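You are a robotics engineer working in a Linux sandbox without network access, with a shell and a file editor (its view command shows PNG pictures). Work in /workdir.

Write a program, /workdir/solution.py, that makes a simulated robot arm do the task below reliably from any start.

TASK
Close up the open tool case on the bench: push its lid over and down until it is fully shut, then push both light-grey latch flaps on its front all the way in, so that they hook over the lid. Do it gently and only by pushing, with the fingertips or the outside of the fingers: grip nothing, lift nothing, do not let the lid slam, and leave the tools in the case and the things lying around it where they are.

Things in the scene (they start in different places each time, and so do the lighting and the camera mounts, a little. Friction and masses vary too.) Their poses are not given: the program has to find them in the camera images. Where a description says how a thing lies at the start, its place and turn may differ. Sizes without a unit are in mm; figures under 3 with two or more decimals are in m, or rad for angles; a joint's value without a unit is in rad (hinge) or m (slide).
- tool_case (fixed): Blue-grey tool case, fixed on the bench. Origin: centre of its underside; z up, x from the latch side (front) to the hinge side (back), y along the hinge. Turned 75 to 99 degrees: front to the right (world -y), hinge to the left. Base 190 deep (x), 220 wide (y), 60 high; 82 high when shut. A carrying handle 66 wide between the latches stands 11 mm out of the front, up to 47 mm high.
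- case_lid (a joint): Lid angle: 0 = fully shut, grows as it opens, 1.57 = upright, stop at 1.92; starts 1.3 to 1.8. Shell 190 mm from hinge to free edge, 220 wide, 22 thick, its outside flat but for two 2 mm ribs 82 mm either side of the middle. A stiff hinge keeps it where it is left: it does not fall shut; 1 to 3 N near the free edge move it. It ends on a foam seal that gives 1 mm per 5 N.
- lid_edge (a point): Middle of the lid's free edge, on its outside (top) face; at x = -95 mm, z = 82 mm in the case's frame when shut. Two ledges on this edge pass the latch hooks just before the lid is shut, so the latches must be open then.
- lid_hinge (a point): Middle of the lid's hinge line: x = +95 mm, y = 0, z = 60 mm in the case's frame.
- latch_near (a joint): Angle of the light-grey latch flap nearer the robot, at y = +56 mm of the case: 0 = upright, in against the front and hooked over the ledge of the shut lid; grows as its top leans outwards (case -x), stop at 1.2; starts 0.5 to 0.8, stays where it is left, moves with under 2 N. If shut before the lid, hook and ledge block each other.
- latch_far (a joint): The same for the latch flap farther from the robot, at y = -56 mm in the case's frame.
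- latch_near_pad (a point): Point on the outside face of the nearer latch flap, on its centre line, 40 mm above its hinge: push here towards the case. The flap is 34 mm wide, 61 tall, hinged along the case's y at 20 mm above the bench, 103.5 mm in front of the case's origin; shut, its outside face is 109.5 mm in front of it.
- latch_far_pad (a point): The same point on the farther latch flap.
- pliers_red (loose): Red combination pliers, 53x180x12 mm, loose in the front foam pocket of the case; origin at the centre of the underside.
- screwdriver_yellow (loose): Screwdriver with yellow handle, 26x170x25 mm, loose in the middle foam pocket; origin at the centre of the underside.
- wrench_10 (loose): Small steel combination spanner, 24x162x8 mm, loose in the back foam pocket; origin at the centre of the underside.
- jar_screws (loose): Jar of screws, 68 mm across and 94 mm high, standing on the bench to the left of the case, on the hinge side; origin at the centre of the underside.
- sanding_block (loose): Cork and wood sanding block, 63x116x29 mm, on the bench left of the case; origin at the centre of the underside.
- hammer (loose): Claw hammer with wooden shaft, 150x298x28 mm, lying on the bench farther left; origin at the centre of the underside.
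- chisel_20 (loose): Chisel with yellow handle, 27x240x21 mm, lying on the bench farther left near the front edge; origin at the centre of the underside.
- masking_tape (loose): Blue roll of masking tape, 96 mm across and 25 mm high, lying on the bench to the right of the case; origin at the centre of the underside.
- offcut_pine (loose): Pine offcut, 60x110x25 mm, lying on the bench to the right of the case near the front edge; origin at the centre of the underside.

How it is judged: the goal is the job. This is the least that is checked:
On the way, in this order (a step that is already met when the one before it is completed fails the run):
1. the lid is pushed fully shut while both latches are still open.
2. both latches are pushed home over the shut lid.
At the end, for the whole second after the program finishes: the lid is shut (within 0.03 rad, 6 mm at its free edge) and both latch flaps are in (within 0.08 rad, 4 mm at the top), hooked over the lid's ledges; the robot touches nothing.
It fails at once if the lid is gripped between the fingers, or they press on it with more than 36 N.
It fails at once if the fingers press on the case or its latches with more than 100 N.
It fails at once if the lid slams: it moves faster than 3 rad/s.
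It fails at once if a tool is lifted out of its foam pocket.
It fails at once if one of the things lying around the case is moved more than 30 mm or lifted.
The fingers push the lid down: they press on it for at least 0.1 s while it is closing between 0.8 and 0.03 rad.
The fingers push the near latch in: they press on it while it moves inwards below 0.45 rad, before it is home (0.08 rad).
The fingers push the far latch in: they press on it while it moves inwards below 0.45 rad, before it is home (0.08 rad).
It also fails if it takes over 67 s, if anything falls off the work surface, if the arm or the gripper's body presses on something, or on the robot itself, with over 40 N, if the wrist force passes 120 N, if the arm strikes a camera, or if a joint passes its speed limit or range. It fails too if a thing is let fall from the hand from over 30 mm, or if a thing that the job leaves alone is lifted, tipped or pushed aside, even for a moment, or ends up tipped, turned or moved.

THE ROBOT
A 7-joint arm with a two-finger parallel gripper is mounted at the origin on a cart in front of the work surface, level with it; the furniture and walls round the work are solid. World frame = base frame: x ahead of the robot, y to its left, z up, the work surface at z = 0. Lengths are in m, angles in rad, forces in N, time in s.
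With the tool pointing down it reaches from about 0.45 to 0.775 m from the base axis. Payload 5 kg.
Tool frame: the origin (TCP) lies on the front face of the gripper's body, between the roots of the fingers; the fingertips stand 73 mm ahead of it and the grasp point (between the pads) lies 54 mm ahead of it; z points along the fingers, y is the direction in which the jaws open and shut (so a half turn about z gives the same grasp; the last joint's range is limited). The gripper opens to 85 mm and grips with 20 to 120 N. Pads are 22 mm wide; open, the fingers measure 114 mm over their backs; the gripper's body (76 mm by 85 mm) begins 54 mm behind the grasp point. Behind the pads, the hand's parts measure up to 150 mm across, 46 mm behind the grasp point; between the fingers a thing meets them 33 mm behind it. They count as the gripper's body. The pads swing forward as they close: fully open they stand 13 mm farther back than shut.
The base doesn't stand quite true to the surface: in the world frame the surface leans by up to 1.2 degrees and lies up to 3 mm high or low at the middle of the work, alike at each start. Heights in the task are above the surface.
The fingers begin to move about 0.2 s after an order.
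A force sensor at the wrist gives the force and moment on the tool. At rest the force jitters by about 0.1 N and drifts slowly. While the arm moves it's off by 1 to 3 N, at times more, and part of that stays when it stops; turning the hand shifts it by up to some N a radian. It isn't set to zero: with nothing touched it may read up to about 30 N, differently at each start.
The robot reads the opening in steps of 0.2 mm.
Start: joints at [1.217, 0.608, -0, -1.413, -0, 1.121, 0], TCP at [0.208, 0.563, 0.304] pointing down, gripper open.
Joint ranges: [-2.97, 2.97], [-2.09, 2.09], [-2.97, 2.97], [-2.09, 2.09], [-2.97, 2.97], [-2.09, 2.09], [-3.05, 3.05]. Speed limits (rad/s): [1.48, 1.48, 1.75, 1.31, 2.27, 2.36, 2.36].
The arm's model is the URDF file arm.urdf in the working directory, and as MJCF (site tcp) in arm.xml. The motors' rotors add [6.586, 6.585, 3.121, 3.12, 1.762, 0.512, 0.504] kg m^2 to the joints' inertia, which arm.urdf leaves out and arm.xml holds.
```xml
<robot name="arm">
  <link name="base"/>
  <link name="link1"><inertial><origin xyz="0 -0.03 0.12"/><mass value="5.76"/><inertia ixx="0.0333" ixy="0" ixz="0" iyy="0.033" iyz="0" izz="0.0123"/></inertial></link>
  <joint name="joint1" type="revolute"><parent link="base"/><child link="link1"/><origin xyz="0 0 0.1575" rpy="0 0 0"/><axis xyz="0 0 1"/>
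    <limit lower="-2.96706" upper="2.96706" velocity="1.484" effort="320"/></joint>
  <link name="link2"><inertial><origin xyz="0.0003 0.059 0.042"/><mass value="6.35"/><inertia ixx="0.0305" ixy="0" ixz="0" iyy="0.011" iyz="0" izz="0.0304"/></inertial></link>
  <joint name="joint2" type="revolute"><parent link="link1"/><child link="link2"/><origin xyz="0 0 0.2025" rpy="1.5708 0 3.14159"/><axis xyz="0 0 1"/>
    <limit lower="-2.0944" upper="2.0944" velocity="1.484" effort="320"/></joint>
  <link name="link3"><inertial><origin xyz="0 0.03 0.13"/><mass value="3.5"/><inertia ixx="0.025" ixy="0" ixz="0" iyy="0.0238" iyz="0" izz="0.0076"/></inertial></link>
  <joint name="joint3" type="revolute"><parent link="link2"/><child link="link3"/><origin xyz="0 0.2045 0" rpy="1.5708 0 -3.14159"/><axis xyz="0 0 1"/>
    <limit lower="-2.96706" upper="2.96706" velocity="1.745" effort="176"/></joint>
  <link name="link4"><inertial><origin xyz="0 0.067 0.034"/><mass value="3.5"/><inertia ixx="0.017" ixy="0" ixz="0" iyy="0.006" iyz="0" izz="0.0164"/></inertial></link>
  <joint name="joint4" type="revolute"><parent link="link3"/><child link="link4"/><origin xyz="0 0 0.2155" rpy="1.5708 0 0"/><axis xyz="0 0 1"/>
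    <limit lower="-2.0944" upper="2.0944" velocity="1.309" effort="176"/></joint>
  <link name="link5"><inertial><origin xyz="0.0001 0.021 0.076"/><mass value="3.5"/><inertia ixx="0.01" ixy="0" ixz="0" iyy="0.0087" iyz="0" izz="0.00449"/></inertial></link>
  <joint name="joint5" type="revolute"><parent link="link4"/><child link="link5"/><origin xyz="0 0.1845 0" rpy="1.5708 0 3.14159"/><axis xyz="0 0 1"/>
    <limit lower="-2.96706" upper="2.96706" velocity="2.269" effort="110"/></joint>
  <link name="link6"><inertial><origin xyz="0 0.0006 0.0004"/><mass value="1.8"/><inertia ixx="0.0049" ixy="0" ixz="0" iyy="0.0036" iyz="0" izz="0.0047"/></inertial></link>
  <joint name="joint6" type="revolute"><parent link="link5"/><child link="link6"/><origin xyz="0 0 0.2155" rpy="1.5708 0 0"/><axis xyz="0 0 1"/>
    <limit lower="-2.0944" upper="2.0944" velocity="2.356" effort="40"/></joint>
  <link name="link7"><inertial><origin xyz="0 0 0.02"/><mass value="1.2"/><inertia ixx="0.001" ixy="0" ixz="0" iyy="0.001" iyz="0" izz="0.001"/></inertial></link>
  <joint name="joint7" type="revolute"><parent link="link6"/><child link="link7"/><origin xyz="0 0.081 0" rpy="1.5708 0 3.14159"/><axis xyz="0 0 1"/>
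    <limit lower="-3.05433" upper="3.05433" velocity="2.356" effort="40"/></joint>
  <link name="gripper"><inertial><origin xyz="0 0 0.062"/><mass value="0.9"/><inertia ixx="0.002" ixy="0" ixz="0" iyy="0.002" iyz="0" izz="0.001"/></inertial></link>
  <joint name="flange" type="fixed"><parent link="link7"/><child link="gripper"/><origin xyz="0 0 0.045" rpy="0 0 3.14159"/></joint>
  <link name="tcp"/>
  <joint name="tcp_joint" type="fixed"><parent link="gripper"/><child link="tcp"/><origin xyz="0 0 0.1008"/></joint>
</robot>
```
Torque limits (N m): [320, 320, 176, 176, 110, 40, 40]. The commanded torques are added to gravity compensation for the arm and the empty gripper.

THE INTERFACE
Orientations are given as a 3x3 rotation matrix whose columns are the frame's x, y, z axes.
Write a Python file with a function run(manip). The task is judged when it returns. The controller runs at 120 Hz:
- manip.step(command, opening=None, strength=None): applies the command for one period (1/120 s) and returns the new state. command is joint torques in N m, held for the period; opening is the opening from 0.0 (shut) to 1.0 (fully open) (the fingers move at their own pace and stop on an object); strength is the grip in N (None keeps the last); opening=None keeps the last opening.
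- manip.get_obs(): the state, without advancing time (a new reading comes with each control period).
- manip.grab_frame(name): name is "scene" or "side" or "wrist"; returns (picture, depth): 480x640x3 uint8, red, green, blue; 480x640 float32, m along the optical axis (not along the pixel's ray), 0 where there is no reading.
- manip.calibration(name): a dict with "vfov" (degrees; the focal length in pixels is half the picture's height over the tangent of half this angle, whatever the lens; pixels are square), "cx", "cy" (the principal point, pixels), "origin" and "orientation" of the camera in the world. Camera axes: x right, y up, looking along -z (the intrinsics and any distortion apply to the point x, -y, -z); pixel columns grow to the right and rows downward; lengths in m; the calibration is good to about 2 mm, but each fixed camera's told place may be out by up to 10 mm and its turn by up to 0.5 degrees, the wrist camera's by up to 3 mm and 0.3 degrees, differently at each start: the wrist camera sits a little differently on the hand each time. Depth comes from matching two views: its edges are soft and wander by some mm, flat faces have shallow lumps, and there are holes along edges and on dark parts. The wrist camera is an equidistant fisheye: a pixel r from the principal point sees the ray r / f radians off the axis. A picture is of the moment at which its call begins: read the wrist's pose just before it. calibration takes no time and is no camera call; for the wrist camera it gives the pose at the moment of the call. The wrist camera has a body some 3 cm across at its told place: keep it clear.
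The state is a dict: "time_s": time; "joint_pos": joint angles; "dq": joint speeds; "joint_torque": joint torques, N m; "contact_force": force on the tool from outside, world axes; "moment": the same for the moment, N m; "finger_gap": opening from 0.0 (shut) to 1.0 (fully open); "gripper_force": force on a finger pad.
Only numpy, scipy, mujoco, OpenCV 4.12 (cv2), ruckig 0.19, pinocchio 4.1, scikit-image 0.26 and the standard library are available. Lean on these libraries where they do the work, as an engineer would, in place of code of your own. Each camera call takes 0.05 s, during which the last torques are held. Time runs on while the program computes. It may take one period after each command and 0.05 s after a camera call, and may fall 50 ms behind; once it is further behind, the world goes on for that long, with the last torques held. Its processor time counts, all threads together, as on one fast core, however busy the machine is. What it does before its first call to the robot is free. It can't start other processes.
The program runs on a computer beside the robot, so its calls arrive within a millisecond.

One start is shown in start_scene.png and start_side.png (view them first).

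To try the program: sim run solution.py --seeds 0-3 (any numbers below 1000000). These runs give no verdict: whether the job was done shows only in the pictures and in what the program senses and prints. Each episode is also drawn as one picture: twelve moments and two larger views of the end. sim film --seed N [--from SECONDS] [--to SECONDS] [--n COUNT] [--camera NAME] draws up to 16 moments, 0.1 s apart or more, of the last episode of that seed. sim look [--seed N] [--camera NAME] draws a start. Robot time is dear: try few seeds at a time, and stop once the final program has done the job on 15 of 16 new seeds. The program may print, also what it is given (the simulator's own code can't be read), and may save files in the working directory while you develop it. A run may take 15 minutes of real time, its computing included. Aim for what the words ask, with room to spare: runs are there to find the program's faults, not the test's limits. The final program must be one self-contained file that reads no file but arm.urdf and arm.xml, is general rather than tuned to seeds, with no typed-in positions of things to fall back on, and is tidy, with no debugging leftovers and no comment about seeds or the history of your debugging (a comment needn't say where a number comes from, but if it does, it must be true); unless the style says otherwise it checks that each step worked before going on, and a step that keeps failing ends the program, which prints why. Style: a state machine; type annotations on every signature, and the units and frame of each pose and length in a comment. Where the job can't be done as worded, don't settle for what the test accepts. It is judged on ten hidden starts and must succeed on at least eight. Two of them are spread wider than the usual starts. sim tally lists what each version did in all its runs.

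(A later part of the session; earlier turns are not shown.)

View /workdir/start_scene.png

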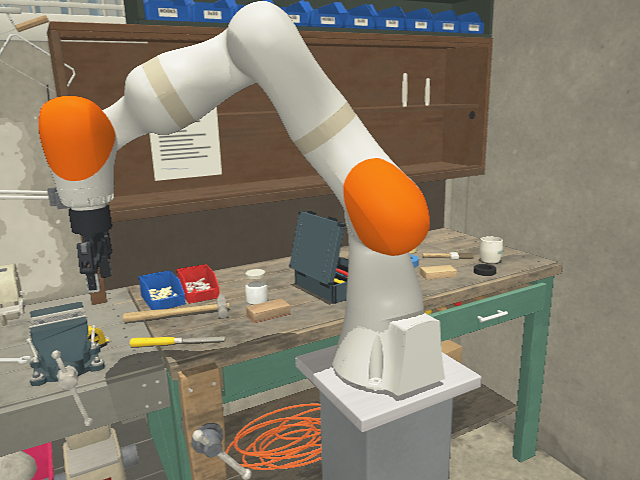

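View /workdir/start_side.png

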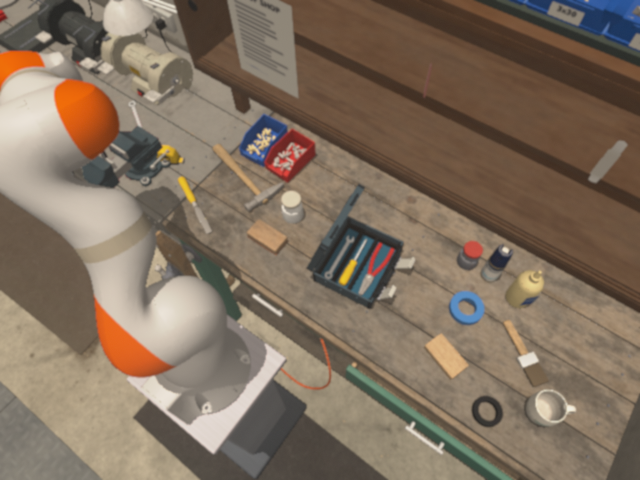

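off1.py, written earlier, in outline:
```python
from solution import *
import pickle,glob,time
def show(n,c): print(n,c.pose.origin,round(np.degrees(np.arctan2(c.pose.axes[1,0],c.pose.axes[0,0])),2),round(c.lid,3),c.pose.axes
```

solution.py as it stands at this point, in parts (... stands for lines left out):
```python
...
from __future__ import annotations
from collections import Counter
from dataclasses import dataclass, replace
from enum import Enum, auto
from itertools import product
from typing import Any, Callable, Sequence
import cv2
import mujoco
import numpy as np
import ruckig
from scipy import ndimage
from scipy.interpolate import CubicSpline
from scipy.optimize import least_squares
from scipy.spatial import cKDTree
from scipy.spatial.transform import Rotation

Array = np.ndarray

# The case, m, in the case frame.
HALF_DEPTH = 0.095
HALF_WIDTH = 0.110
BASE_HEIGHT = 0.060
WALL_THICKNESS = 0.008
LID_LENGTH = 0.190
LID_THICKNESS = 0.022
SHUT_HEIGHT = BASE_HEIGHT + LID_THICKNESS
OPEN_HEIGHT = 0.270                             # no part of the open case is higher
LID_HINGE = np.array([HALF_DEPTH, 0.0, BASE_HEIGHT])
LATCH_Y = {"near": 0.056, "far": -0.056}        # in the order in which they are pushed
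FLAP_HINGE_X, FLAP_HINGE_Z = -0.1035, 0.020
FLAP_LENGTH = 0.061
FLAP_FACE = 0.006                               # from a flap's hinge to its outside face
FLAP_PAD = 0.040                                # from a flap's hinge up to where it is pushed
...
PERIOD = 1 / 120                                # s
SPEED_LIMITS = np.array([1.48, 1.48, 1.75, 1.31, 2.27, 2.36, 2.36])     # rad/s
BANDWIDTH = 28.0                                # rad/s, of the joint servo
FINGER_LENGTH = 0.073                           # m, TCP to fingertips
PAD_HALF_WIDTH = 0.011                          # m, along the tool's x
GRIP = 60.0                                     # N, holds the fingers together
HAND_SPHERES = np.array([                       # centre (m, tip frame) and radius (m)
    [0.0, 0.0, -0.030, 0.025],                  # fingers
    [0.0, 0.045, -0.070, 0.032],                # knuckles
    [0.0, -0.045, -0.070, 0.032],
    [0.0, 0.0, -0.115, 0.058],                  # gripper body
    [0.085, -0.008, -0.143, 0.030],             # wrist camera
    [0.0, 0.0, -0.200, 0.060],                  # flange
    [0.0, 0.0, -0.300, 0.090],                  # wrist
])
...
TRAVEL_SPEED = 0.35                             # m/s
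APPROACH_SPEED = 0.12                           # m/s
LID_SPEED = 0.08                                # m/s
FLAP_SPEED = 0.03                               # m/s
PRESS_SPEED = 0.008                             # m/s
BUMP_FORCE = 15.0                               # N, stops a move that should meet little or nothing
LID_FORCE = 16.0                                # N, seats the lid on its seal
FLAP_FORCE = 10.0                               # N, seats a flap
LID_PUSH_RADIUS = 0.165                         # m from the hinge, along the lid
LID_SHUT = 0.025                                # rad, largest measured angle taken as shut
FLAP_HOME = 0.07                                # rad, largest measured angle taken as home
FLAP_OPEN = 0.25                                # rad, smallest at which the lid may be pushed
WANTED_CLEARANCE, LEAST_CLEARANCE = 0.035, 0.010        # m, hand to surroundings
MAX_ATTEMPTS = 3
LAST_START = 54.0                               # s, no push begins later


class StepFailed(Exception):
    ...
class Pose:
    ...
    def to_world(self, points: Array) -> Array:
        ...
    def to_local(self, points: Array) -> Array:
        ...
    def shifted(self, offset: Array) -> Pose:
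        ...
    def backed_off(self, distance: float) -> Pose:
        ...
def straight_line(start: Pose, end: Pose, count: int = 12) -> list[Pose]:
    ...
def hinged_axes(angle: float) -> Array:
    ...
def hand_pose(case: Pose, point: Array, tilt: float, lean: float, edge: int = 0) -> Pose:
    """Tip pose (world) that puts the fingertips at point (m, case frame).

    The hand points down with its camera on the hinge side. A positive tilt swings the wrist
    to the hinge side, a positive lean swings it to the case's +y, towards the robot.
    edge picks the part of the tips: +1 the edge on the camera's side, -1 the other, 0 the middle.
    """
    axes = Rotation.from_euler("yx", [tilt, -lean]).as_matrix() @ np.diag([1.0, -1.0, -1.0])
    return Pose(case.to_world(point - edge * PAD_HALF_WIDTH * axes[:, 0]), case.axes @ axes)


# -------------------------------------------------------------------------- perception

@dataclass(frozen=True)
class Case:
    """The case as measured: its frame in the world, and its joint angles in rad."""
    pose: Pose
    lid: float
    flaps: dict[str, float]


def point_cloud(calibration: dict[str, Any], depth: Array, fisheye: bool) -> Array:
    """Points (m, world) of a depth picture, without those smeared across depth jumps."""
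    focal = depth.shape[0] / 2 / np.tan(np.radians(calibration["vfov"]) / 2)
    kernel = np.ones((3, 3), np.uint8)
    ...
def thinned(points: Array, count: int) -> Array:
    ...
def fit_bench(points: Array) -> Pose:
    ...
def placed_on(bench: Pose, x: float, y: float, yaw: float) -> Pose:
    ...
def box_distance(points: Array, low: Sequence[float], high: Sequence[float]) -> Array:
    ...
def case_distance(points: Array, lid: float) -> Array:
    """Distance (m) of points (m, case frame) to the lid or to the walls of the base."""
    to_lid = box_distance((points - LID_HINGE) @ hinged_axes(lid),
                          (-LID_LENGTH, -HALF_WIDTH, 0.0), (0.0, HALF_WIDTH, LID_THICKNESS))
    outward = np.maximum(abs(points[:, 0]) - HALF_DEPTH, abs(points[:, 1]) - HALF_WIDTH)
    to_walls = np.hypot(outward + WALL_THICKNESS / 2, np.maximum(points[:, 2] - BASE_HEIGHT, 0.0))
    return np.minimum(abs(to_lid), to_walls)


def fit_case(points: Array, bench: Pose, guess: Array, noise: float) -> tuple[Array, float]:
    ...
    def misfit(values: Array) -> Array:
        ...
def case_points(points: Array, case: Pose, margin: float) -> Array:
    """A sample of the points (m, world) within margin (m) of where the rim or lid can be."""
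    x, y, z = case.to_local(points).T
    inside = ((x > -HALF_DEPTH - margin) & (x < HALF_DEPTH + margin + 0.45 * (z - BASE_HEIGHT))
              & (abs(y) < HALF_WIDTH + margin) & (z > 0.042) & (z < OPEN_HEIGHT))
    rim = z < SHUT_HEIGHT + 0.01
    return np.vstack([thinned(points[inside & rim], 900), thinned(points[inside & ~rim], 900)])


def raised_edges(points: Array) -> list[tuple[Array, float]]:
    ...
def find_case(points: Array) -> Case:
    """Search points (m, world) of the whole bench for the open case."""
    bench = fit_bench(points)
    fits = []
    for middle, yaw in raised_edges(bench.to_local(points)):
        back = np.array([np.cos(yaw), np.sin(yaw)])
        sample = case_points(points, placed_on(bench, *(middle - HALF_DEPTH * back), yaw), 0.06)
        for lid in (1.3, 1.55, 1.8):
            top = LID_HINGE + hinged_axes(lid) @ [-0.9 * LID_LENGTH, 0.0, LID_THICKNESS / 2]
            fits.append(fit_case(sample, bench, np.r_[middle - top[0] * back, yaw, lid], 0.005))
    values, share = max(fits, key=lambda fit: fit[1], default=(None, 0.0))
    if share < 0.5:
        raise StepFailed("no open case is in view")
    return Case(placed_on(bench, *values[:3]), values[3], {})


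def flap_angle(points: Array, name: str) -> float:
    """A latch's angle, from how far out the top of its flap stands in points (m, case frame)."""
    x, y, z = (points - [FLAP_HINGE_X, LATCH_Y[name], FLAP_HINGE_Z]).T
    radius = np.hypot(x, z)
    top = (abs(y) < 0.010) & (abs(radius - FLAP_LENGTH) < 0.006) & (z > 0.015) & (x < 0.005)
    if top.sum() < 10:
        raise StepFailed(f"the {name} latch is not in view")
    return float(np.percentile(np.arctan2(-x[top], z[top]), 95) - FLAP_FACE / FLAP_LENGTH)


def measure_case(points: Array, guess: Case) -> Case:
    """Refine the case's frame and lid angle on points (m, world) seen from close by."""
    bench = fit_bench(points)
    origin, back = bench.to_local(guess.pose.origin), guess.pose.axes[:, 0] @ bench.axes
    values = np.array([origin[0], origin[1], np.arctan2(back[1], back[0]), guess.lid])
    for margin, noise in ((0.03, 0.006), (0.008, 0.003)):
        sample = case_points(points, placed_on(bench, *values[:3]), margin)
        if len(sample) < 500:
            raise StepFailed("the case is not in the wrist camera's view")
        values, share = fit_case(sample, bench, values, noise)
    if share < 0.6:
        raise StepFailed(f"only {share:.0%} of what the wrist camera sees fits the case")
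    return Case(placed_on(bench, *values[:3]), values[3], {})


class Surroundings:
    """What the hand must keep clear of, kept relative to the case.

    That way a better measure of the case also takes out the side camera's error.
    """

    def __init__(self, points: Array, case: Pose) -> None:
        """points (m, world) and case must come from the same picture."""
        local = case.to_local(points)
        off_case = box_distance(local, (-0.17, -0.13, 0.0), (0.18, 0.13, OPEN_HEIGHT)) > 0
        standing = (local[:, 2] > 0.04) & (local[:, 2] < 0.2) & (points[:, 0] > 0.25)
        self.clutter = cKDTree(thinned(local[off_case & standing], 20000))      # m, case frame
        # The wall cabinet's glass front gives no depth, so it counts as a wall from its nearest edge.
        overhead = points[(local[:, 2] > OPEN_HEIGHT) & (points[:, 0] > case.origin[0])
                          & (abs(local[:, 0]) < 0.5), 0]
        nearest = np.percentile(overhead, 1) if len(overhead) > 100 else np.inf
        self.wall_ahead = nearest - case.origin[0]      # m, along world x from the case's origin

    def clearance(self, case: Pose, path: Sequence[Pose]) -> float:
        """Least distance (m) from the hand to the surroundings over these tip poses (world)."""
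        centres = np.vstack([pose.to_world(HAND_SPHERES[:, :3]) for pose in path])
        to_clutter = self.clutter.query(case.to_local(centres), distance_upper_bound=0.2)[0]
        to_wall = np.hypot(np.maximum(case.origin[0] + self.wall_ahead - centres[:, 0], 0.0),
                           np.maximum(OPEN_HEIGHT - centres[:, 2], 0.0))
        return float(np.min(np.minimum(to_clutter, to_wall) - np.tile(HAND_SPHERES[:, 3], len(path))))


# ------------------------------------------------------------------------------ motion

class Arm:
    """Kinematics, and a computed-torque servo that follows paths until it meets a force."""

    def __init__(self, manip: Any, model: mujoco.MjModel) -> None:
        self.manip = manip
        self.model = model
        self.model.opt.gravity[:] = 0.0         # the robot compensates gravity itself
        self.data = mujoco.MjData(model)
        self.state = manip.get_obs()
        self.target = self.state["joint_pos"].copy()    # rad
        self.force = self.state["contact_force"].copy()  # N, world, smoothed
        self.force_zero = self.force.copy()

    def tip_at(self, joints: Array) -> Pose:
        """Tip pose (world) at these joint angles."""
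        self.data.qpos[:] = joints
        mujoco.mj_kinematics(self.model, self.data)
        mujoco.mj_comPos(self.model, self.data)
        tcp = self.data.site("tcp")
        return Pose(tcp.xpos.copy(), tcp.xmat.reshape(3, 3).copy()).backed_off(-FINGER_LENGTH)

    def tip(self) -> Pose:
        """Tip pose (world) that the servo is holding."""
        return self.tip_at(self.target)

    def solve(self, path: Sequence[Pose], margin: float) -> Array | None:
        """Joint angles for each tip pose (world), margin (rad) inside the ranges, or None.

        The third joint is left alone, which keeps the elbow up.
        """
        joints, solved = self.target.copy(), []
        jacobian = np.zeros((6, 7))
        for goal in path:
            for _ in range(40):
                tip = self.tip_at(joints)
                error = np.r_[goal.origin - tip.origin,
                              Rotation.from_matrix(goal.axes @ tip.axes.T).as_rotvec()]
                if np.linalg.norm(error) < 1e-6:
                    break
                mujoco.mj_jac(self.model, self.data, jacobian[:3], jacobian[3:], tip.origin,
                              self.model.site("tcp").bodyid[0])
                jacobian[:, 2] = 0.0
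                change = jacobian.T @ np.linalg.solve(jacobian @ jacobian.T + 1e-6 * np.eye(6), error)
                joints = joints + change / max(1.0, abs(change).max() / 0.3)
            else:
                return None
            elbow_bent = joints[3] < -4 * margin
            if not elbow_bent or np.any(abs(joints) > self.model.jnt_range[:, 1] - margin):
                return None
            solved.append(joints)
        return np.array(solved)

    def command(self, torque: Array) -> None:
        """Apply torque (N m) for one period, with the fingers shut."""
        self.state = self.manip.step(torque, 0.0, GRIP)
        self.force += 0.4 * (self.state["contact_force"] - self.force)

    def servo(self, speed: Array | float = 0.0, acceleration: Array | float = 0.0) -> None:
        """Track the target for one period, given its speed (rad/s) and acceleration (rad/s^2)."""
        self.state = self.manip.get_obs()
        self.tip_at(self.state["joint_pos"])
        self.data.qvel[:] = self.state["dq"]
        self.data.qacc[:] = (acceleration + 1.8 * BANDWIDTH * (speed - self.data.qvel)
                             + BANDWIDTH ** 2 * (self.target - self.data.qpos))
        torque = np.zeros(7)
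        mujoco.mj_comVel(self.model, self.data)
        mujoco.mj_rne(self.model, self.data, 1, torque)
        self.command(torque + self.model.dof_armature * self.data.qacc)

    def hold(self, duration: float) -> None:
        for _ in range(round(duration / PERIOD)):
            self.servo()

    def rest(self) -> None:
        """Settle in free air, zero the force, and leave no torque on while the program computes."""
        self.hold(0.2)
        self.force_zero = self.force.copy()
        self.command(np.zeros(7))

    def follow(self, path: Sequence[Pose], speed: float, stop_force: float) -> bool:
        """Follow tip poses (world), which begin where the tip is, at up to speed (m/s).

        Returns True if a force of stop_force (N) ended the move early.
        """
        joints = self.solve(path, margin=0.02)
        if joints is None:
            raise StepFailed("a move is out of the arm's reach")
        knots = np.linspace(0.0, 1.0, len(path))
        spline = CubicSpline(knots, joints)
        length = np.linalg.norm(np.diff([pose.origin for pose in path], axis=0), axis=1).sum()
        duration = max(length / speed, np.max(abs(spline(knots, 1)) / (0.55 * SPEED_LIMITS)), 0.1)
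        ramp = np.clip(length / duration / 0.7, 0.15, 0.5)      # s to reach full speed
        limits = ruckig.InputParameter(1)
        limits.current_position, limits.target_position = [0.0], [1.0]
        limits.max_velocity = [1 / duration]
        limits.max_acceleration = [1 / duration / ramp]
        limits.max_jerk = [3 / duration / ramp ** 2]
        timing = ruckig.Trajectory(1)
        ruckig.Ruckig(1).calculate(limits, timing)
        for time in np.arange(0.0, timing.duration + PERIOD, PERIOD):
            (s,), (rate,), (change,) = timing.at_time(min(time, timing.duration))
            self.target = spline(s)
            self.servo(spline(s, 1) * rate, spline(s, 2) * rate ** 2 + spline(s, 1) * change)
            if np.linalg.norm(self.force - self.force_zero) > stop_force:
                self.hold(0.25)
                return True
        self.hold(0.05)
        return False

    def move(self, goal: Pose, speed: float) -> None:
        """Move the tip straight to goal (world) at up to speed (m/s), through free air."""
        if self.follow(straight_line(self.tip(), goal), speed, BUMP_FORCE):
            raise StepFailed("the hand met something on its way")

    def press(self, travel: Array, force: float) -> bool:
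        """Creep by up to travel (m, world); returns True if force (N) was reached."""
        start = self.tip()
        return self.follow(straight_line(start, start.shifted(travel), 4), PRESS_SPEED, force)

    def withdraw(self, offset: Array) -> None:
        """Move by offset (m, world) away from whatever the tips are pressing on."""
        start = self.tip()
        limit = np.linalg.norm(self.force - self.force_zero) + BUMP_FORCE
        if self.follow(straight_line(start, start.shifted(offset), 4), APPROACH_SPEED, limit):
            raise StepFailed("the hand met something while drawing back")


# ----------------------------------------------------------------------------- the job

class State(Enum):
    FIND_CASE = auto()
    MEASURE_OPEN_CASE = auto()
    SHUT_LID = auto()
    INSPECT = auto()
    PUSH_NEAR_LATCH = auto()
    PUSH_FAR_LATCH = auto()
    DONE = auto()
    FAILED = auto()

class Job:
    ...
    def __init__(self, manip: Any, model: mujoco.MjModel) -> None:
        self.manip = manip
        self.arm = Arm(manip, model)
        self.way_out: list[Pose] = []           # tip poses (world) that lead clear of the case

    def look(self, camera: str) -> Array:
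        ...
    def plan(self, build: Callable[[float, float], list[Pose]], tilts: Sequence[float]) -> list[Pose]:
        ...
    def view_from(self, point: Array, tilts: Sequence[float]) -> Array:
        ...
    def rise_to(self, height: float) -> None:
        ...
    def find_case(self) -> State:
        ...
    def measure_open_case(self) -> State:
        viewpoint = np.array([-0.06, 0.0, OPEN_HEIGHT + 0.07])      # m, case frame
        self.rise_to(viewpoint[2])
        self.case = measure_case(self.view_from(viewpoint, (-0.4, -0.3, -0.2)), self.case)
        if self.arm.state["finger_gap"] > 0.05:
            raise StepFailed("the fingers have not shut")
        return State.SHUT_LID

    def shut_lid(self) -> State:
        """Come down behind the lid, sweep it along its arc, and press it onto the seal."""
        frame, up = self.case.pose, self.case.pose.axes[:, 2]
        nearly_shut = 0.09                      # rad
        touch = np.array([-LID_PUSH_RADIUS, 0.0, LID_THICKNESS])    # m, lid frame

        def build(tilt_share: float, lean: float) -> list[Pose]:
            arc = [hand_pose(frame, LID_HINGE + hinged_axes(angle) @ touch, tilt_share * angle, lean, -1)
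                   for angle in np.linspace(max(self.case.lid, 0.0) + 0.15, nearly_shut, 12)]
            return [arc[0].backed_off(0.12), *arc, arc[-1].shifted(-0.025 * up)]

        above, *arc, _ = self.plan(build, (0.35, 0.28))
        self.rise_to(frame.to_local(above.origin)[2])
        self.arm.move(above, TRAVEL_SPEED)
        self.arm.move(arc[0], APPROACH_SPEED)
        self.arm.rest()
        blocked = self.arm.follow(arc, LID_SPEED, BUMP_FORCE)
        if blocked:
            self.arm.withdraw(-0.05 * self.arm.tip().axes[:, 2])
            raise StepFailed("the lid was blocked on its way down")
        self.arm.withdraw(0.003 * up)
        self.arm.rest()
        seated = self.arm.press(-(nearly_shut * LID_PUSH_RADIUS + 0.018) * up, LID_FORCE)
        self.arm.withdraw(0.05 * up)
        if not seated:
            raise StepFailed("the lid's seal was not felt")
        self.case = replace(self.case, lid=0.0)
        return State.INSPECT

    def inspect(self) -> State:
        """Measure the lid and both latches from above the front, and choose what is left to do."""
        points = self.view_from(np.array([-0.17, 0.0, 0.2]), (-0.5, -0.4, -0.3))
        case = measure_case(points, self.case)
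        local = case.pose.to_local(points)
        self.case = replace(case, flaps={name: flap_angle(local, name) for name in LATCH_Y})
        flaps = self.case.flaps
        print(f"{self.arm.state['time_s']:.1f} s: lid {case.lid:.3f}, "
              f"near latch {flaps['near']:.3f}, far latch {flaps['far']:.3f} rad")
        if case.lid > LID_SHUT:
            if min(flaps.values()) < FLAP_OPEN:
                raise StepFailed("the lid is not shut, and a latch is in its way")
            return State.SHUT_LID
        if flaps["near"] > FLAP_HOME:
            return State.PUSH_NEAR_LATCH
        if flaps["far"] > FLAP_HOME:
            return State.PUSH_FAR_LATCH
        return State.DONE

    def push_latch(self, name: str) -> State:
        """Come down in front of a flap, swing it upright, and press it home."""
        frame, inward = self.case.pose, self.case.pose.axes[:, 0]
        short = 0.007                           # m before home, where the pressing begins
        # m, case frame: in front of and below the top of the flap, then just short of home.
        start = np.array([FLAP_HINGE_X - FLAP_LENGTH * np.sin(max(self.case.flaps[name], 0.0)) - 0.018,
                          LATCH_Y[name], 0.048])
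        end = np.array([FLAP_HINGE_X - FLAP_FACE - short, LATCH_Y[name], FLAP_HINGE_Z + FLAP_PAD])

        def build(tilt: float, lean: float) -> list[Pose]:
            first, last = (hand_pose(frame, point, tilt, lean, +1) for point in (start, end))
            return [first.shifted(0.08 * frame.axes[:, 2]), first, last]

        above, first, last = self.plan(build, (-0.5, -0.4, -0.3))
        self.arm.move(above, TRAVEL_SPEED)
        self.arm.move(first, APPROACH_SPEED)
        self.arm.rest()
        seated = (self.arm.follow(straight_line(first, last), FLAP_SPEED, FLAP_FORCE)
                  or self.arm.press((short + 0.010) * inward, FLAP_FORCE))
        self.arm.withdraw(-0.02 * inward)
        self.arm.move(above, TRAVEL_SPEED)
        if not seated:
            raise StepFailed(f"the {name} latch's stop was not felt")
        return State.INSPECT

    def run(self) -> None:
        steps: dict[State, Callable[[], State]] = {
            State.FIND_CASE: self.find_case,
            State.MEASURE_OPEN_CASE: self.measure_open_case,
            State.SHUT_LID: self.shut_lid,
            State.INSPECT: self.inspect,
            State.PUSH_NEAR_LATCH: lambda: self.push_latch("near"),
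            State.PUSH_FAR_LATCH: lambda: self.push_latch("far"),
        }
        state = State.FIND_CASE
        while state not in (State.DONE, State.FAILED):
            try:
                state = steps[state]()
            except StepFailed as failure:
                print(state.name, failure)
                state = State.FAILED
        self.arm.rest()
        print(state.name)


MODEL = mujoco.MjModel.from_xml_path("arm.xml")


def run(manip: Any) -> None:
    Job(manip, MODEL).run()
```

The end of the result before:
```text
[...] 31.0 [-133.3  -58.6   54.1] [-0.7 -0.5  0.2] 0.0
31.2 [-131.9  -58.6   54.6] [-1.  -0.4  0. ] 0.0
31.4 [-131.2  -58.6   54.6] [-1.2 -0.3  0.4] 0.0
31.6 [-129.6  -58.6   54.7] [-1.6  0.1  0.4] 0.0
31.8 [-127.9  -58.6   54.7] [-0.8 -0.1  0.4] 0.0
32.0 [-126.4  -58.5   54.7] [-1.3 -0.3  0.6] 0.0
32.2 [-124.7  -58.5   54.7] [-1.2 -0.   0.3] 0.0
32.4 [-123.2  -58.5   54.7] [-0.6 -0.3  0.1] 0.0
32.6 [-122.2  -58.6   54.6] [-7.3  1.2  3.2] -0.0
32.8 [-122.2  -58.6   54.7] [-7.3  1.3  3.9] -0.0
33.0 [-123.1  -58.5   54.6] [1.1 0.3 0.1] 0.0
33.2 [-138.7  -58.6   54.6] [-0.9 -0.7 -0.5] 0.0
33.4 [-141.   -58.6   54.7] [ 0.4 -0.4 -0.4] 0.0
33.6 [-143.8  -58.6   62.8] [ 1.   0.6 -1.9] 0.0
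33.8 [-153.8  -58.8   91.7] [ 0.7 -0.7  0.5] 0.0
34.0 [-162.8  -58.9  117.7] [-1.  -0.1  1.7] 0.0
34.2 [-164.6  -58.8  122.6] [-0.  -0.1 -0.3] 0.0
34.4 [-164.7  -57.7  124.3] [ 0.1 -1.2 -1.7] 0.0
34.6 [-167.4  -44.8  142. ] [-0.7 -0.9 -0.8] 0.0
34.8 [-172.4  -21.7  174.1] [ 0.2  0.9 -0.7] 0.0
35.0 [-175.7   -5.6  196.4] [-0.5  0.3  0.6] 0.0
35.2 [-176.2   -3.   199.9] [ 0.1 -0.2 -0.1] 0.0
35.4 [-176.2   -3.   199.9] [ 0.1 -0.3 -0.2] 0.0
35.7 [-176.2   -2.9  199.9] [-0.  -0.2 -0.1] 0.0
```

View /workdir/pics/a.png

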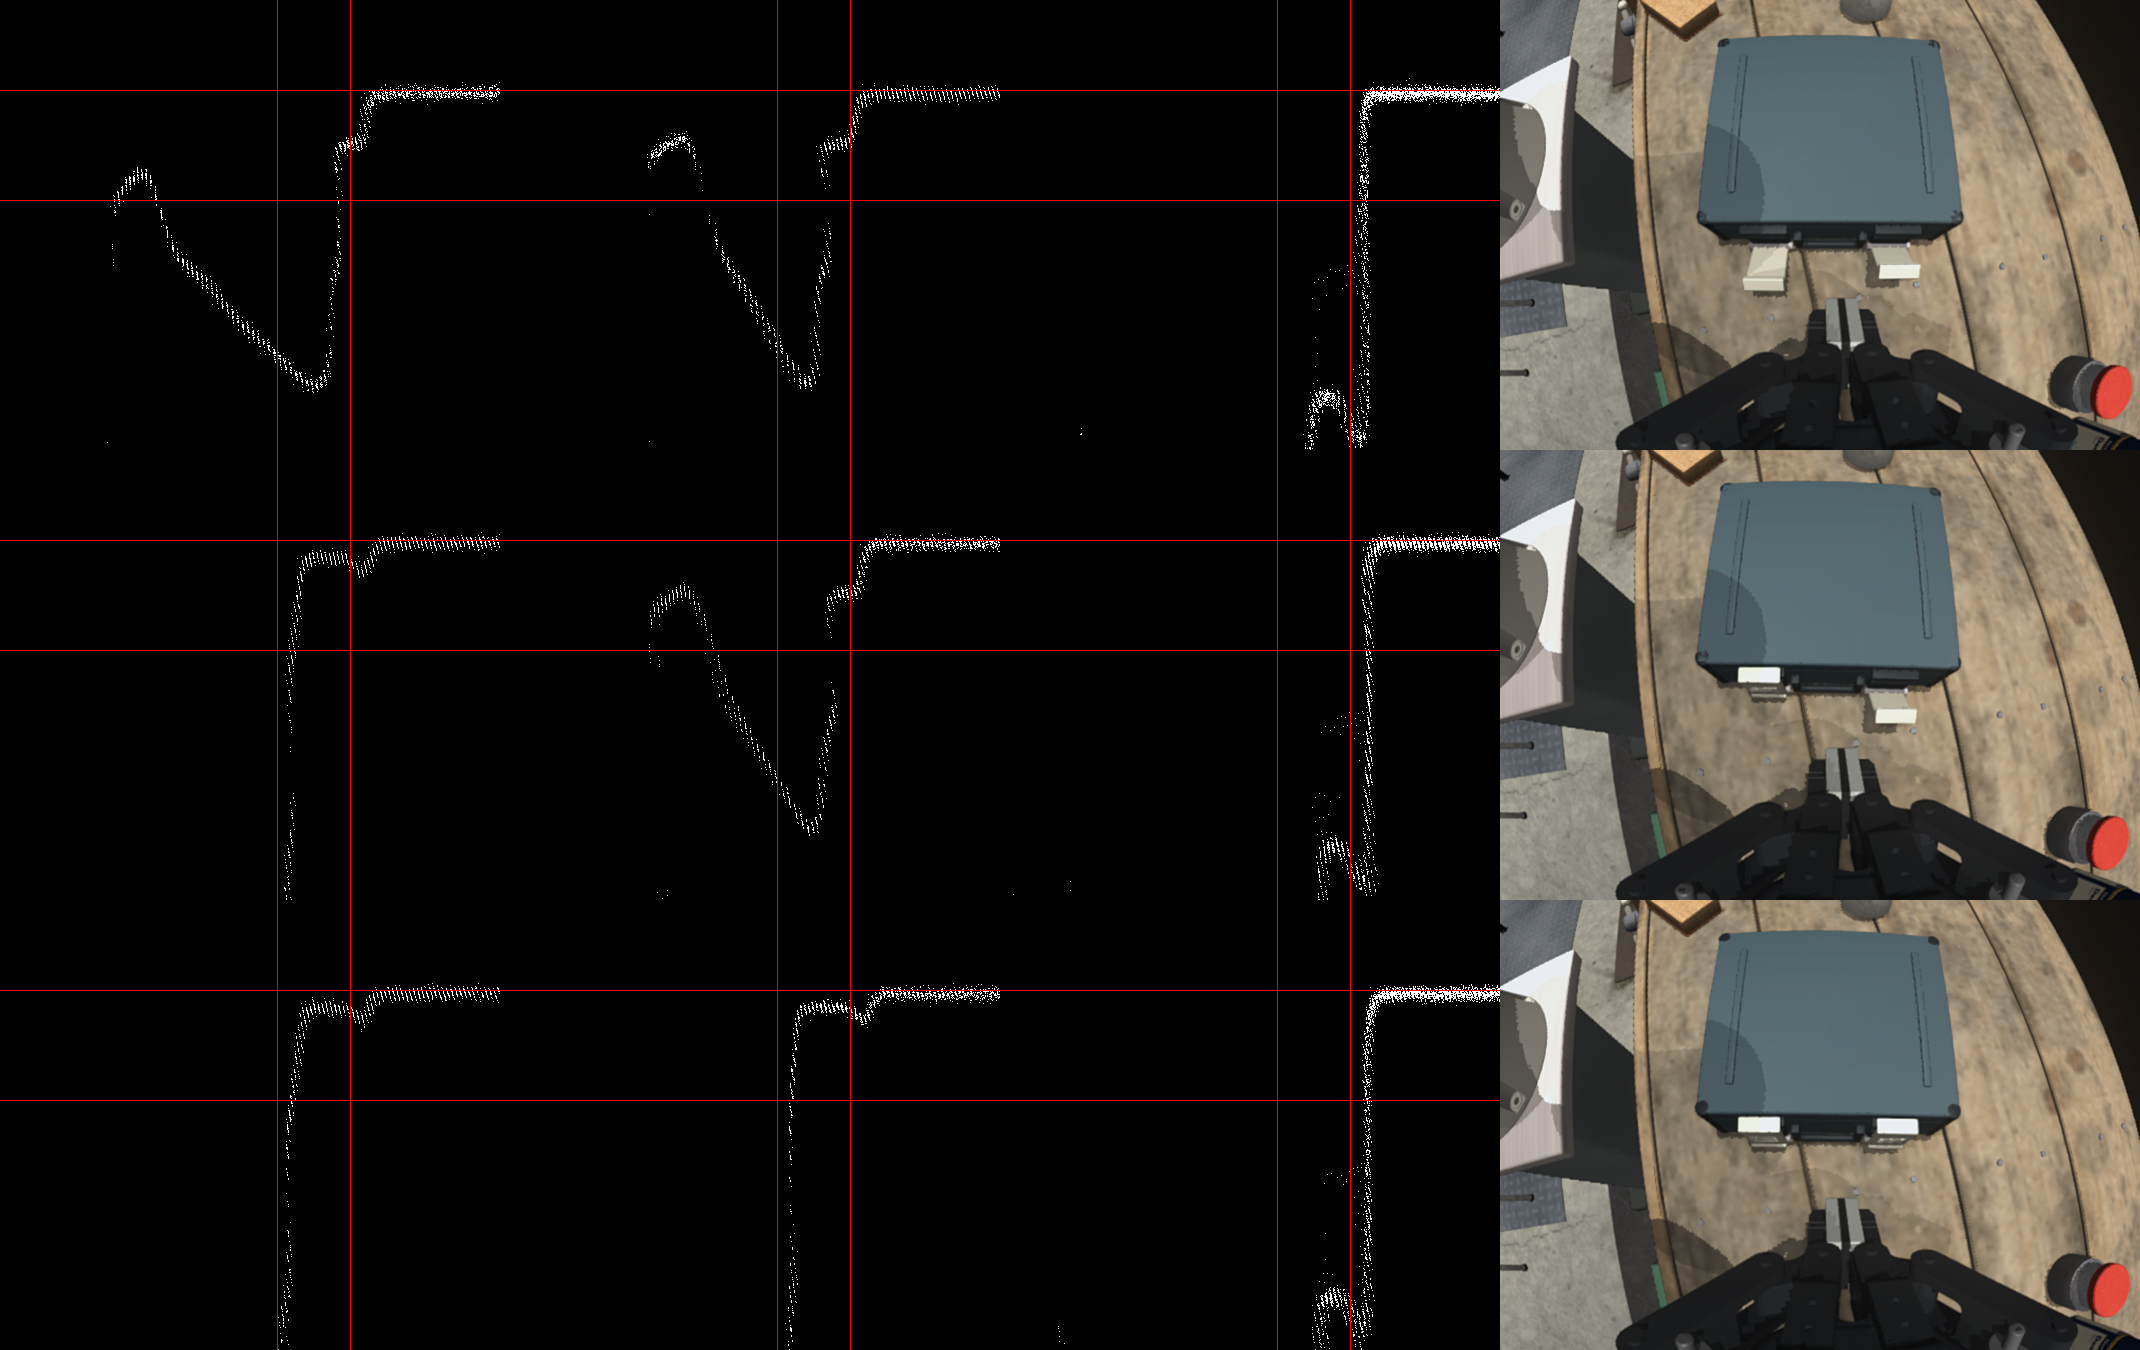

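```bash
cd /workdir; python - <<'E'
s=open('solution.py').read()
def rep(a,b):
    global s
    assert s.count(a)==1,a
    s=s.replace(a,b)
rep("WALL_THICKNESS = 0.008","WALL_THICKNESS = 0.006")
rep("""    to_walls = np.hypot(outward + WALL_THICKNESS / 2, np.maximum(points[:, 2] - BASE_HEIGHT, 0.0))
    return np.minimum(abs(to_lid), to_walls)""","""    to_walls = np.maximum(np.maximum(outward, -outward - WALL_THICKNESS), points[:, 2] - BASE_HEIGHT)
    return np.minimum(abs(to_lid), abs(to_walls))""")
rep("""    rim = z < SHUT_HEIGHT + 0.01
""","""    rim = z < SHUT_HEIGHT + 0.01
    inside &= ~(rim & (x < 0.01 - HALF_DEPTH) & (abs(abs(y) - LATCH_Y["near"]) < 0.025))    # the latches
""")
a=s.index("def flap_angle");b=s.index("class Surroundings")
s=s[:a]+'''def measure_case(points: Array, guess: Pose) -> Case:
    """The case in points (m, world) seen from close by, given its frame (world) to some cm."""
    bench = fit_bench(points)
    sample = case_points(points, guess, 0.03)
    if len(sample) < 500:
        raise StepFailed("the case is not in the wrist camera's view")
    origin, back = bench.to_local(guess.origin), guess.axes[:, 0] @ bench.axes
    yaw = np.arctan2(back[1], back[0])
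    fits = []
    for shift in (-0.015, 0.0, 0.015):          # m along the case's x: the lid has two faces to fit
        x, y = origin[:2] + shift * back[:2]
        local = placed_on(bench, x, y, yaw).to_local(sample)
        lid = min(np.arange(0.0, LID_STOP, 0.06),
                  key=lambda angle: np.minimum(case_distance(local, angle), 0.02).sum())
        fits.append(fit_case(sample, bench, np.array([x, y, yaw, lid]), 0.004))
    values, _ = max(fits, key=lambda fit: fit[1])
    sample = case_points(points, placed_on(bench, *values[:3]), 0.008)
    values, share = fit_case(sample, bench, values, 0.002)
    if share < 0.6:
        raise StepFailed(f"only {share:.0%} of what the wrist camera sees fits the case")
    return Case(placed_on(bench, *values[:3]), values[3])


def flap_angle(points: Array, name: str) -> float:
    """A latch's angle, from how far out the top of its flap stands in points (m, case frame)."""
    x, y, z = (points - [FLAP_HINGE_X, LATCH_Y[name], FLAP_HINGE_Z]).T
    radius = np.hypot(x, z)
    top = ((abs(y) < 0.008) & (radius > FLAP_LENGTH - 0.016) & (radius < FLAP_LENGTH + 0.006)
           & (z > 0.02) & (x < 0.0))
    if top.sum() < 10:
        raise StepFailed(f"the {name} latch is not in view")
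    return float(np.percentile(np.arctan2(-x[top], z[top]) - FLAP_FACE / radius[top], 95))


'''+s[b:]
rep("LID_THICKNESS = 0.022\n","LID_THICKNESS = 0.022\nLID_STOP = 1.92                                 # rad\n")
rep('''and its joint angles in rad."""
    pose: Pose
    lid: float
    flaps: dict[str, float]
''','''and the lid's angle in rad."""
    pose: Pose
    lid: float
''')
rep("return Case(placed_on(bench, *values[:3]), values[3], {})","return Case(placed_on(bench, *values[:3]), values[3])")
rep("FLAP_HOME = 0.07 ","FLAP_HOME = 0.05 ")
rep('''        if self.follow(straight_line(self.tip(), goal), speed, BUMP_FORCE):
            raise''','''        start = self.tip()
        if self.follow(straight_line(start, goal), speed, BUMP_FORCE):
            way_back = start.origin - self.tip().origin
            self.withdraw(way_back * 0.03 / max(np.linalg.norm(way_back), 0.03))
            raise''')
rep("        self.way_out: list[Pose] = []           # tip poses (world) that lead clear of the case\n",
    "        self.flaps: dict[str, float] = {}       # rad, as last measured\n")
rep("(-0.4, -0.3, -0.2)), self.case)","(-0.4, -0.3, -0.2)), self.case.pose)")
rep("        self.case = replace(self.case, lid=0.0)\n","")
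a=s.index("        points = self.view_from(np.array([-0.17");b=s.index("    def push_latch")
s=s[:a]+'''        viewpoint = np.array([-0.17, 0.0, 0.2])     # m, case frame
        self.rise_to(SHUT_HEIGHT + 0.035)
        points = self.view_from(viewpoint, (-0.5, -0.4, -0.3))
        # The angles are taken against this picture's own fit. The pushes keep the frame found
        # with the lid open, when the rim showed it better.
        seen = measure_case(points, self.case.pose)
        local = seen.pose.to_local(points)
        self.case = replace(self.case, lid=seen.lid)
        self.flaps = {name: flap_angle(local, name) for name in LATCH_Y}
        print(f"{self.arm.state['time_s']:.1f} s: lid {seen.lid:.3f}, near latch "
              f"{self.flaps['near']:.3f}, far latch {self.flaps['far']:.3f} rad")
        if seen.lid > LID_SHUT:
            if min(self.flaps.values()) < FLAP_OPEN:
                raise StepFailed("the lid is not shut, and a latch is in its way")
            return State.SHUT_LID
        if self.flaps["near"] > FLAP_HOME:
            return State.PUSH_NEAR_LATCH
        if self.flaps["far"] > FLAP_HOME:
            return State.PUSH_FAR_LATCH
        return State.DONE

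'''+s[b:]
rep("""        start = np.array([FLAP_HINGE_X - FLAP_LENGTH * np.sin(max(self.case.flaps[name], 0.0)) - 0.018,
                          LATCH_Y[name], 0.048])""","""        start = np.array([FLAP_HINGE_X - FLAP_LENGTH * np.sin(self.flaps[name]) - 0.020, LATCH_Y[name], 0.048])""")
a=s.index("    def run(self)");b=s.index("MODEL = ")
s=s[:a]+'''    def run(self) -> None:
        # For each state: its work, and the state to go to if that fails.
        table: dict[State, tuple[Callable[[], State], State]] = {
            State.FIND_CASE: (self.find_case, State.FIND_CASE),
            State.MEASURE_OPEN_CASE: (self.measure_open_case, State.MEASURE_OPEN_CASE),
            State.SHUT_LID: (self.shut_lid, State.MEASURE_OPEN_CASE),
            State.INSPECT: (self.inspect, State.INSPECT),
            State.PUSH_NEAR_LATCH: (lambda: self.push_latch("near"), State.INSPECT),
            State.PUSH_FAR_LATCH: (lambda: self.push_latch("far"), State.INSPECT),
        }
        attempts: Counter[State] = Counter()
        state, reason = State.FIND_CASE, ""
        while state is not State.DONE:
            if attempts[state] == MAX_ATTEMPTS:
                print(f"Giving up: {state.name} did not work in {MAX_ATTEMPTS} attempts ({reason}).")
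                break
            if state is not State.INSPECT and self.arm.state["time_s"] > LAST_START:
                print(f"Giving up: no time is left for {state.name}.")
                break
            work, fallback = table[state]
            attempts[state] += 1
            try:
                following = work()
                if state is State.INSPECT:
                    attempts[state], reason = 0, "the camera shows it is not home"
                state = following
            except StepFailed as failure:
                print(f"{state.name} failed: {failure}")
                state, reason = fallback, str(failure)
            self.arm.rest()
        else:
            print("Done: the lid is shut and both latches are home.")


'''+s[b:]
rep("    FAILED = auto()\n","")
open('solution.py','w').write(s)
E
cat > off3.py <<'E'
from off1 import *
import solution
rng=np.random.default_rng(0)
def rel(a,b): return np.r_[a.pose.to_local(b.pose.origin)*1000,np.degrees(np.arcsin(b.pose.axes[:,0]@a.pose.axes[:,1])),b.lid]
sets=[]
for f in sorted(glob.glob('data/p1*')):
    d=pickle.load(open(f,'rb'));sets.append([(d[k][0],d[k][2]) for k in('side','w1','w2')])
for f in sorted(glob.glob('data/r_*')):
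    sets.append([(x[2],x[4]) for x in pickle.load(open(f,'rb'))['frames']])
for S in sets:
    P=point_cloud(*S[0],False);c0=find_case(P);show('side',c0)
    B=fit_bench(P).to_local(P);m=(B[:,2]>.2)&(B[:,2]<.27)&(B[:,0]>.2)&(np.hypot(B[:,0],B[:,1])<.85);L=c0.pose.to_local(P[m]);o=(abs(L[:,1])>.125)|(abs(L[:,0]-.1)>.09);print(' band',m.sum(),o.sum(),len(raised_edges(B)))
    ref=None
    for v in S[1:]:
        Q=point_cloud(*v,True);t=time.process_time();c=measure_case(Q,(ref or c0).pose);t=time.process_time()-t;ref=ref or c
        errs=[]
        for _ in range(8):
            g=Pose(c.pose.origin+rng.uniform(-.02,.02,3)*[1,1,.7],c.pose.axes@Rotation.from_euler('z',rng.uniform(-.05,.05)).as_matrix())
            try: errs.append(rel(c,measure_case(Q,g))-[0,0,0,0,c.lid])
            except StepFailed as e: print(e)
        fl=[]
        for n in LATCH_Y:
            try: fl.append(round(flap_angle(c.pose.to_local(Q),n),3))
            except StepFailed: fl.append(None)
        sh=np.mean(case_distance(c.pose.to_local(case_points(Q,c.pose,.008)),c.lid)<.004)
        print('  ',rel(ref,c).round(3),fl,'share',sh.round(2),'t',round(t,2),'perturb',np.abs(errs).max(0).round(2))
E
OMP_NUM_THREADS=1 python off3.py
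```

```bash
cd /workdir; cat > off4.py <<'E'
# kinematic dry run over a wide range of case poses
from off1 import *
import solution,io,contextlib
d=pickle.load(open(sorted(glob.glob('data/r_*'))[0],'rb'));fr=d['frames']
P=point_cloud(fr[0][2],fr[0][4],False);c0=find_case(P)
L=c0.pose.to_local(P);P=P[box_distance(L,(-.18,-.14,-.02),(.2,.14,.28))>0]
class F:
    def get_obs(s): return dict(joint_pos=np.array([1.217,.608,0,-1.413,0,1.121,0.]),contact_force=np.zeros(3),finger_gap=0,time_s=0)
def trial(x,y,yaw,lid):
    J=Job(F(),MODEL);A=J.arm;pose=placed_on(Pose(np.zeros(3),np.eye(3)),x,y,np.radians(yaw))
    J.case=Case(pose,lid);J.surroundings=Surroundings(P,pose);st=dict(cl=1,T=0,lean=0,q=np.zeros(7),q4=-9)
    def follow(path,speed,f):
        q=A.solve(path,.02)
        if q is None: raise StepFailed('path reach')
        A.target=q[-1];st['q']=np.maximum(st['q'],abs(q).max(0));st['q4']=max(st['q4'],q[:,3].max())
        pp=[p for p in path if p.origin[1]<.3]
        if pp: st['cl']=min(st['cl'],J.surroundings.clearance(pose,pp))
        return speed==PRESS_SPEED
    A.follow=follow;A.rest=lambda:None;J.look=lambda c:np.zeros((1,3))
    solution.flap_angle=lambda p,n:.8
    s='measure'
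    try:
        solution.measure_case=lambda p,g:Case(pose,lid);J.measure_open_case();s='lid';J.shut_lid()
        solution.measure_case=lambda p,g:Case(pose,0.)
        with contextlib.redirect_stdout(io.StringIO()):
            for n in LATCH_Y:
                s='inspect';J.inspect();s=n;J.push_latch(n)
            s='inspect';J.inspect()
    except StepFailed as e: return f'FAIL {s} {str(e)[:12]}'
    return f"{st['cl']*1000:.0f} q4 {st['q'][3]:.2f}/{st['q4']:.2f} q6 {st['q'][5]:.2f} q7 {st['q'][6]:.2f}"
for x in (.40,.44,.48,.52,.55):
  for y in (-.03,-.1,-.2,-.3,-.36):
    print(x,y,' | '.join(trial(x,y,yaw,lid).ljust(34) for yaw,lid in ((72,1.9),(87,1.3),(102,1.9))))
E
OMP_NUM_THREADS=1 python off4.py
```

```text
side [ 0.4528 -0.2271 -0.0003] 88.11 1.471 [ 0.0006 -0.0006]
 band 647 147 1
   [0.    0.    0.    0.    1.451] [0.624, None] share 0.93 t 0.16 perturb [0.12 0.51 0.   0.33 0.  ]
   [ 1.228  0.561 -0.12   0.034  1.453] [0.71, 0.697] share 0.96 t 0.14 perturb [0.09 0.42 0.   0.06 0.  ]
side [ 0.4811 -0.1055 -0.0008] 78.39 1.785 [ 0.006 -0.011]
 band 1030 157 1
   [ 0.     0.     0.    -0.     1.787] [0.753, None] share 0.97 t 0.2 perturb [0.04 3.53 0.   0.04 0.  ]
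   [1.071 0.618 0.625 0.107 1.79 ] [0.796, None] share 0.91 t 0.16 perturb [0.12 0.51 0.   0.08 0.  ]
side [ 0.4817 -0.1048 -0.0012] 78.66 1.787 [ 0.0061 -0.0127]
 band 1015 131 1
   [0.   0.   0.   0.   1.79] [0.719, None] share 0.97 t 0.14 perturb [0.05 0.78 0.   0.03 0.  ]
   [-3.032 -0.523 -0.082  0.498 -0.004] [0.726, 0.498] share 0.99 t 0.1 perturb [0.23 2.56 0.   0.41 0.  ]
   [-3.311 -1.418 -0.111 -0.048 -0.003] [0.018, 0.533] share 1.0 t 0.09 perturb [0.08 4.86 0.   0.2  0.  ]
   [-3.437  2.396 -0.05   0.143 -0.004] [-0.001, 0.021] share 1.0 t 0.09 perturb [0.18 4.82 0.   0.56 0.  ]
```

```text
0.4 -0.03 FAIL measure path reach            | 78 q4 2.05/-1.26 q6 1.59 q7 2.70   | 50 q4 2.00/-1.26 q6 1.61 q7 2.73  
0.4 -0.1 FAIL measure path reach            | 78 q4 2.07/-1.26 q6 1.52 q7 2.70   | 50 q4 2.02/-1.26 q6 1.57 q7 2.76  
0.4 -0.2 FAIL measure path reach            | FAIL measure path reach            | FAIL lid no way of ho             
0.4 -0.3 FAIL measure path reach            | FAIL measure path reach            | FAIL lid no way of ho             
0.4 -0.36 FAIL measure path reach            | FAIL measure path reach            | FAIL measure path reach           
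0.44 -0.03 FAIL lid no way of ho              | 67 q4 2.00/-1.26 q6 1.55 q7 2.64   | 46 q4 1.94/-1.26 q6 1.57 q7 2.84  
0.44 -0.1 FAIL lid no way of ho              | 69 q4 2.02/-1.26 q6 1.43 q7 2.65   | 46 q4 1.98/-1.26 q6 1.52 q7 2.85  
0.44 -0.2 FAIL measure path reach            | 69 q4 2.05/-1.04 q6 1.53 q7 2.65   | 32 q4 2.00/-0.98 q6 1.64 q7 2.85  
0.44 -0.3 FAIL measure path reach            | 70 q4 2.07/-0.56 q6 1.70 q7 2.65   | FAIL lid no way of ho             
0.44 -0.36 FAIL measure path reach            | FAIL measure path reach            | FAIL lid no way of ho             
0.48 -0.03 FAIL lid no way of ho              | 50 q4 1.94/-1.26 q6 1.50 q7 2.58   | 35 q4 1.89/-1.26 q6 1.53 q7 2.87  
0.48 -0.1 FAIL lid no way of ho              | 50 q4 1.97/-1.26 q6 1.44 q7 2.59   | 35 q4 1.93/-1.26 q6 1.55 q7 2.88  
0.48 -0.2 16 q4 2.04/-1.18 q6 1.43 q7 2.53   | 50 q4 2.00/-0.98 q6 1.55 q7 2.60   | 35 q4 1.96/-0.96 q6 1.66 q7 2.88  
0.48 -0.3 38 q4 2.06/-0.77 q6 1.56 q7 2.63   | 51 q4 2.03/-0.45 q6 1.75 q7 2.60   | 15 q4 1.99/-0.42 q6 1.86 q7 2.87  
0.48 -0.36 FAIL measure path reach            | 57 q4 2.04/-0.44 q6 1.80 q7 2.84   | 16 q4 2.00/-0.40 q6 1.94 q7 2.95  
0.52 -0.03 FAIL lid no way of ho              | 39 q4 1.89/-1.26 q6 1.45 q7 2.68   | 17 q4 1.90/-1.26 q6 1.48 q7 2.94  
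0.52 -0.1 FAIL lid no way of ho              | 39 q4 1.92/-1.26 q6 1.47 q7 2.67   | 16 q4 1.93/-1.23 q6 1.45 q7 2.94  
0.52 -0.2 FAIL lid no way of ho              | 39 q4 1.96/-0.97 q6 1.58 q7 2.64   | 17 q4 1.97/-0.90 q6 1.57 q7 2.94  
0.52 -0.3 FAIL lid no way of ho              | 36 q4 1.99/-0.44 q6 1.84 q7 2.61   | FAIL far no way of ho             
0.52 -0.36 FAIL lid no way of ho              | 38 q4 2.00/-0.43 q6 1.87 q7 2.77   | FAIL far no way of ho             
0.55 -0.03 FAIL lid no way of ho              | 26 q4 1.95/-1.26 q6 1.36 q7 2.75   | FAIL far no way of ho             
0.55 -0.1 FAIL lid no way of ho              | 26 q4 1.99/-1.26 q6 1.36 q7 2.73   | FAIL far no way of ho             
0.55 -0.2 FAIL lid no way of ho              | 28 q4 2.00/-1.02 q6 1.46 q7 2.82   | FAIL far no way of ho             
0.55 -0.3 FAIL lid no way of ho              | 24 q4 2.03/-0.54 q6 1.70 q7 2.86   | FAIL far no way of ho             
0.55 -0.36 FAIL lid no way of ho              | 19 q4 2.04/-0.45 q6 1.66 q7 2.83   | FAIL measure path reach
```

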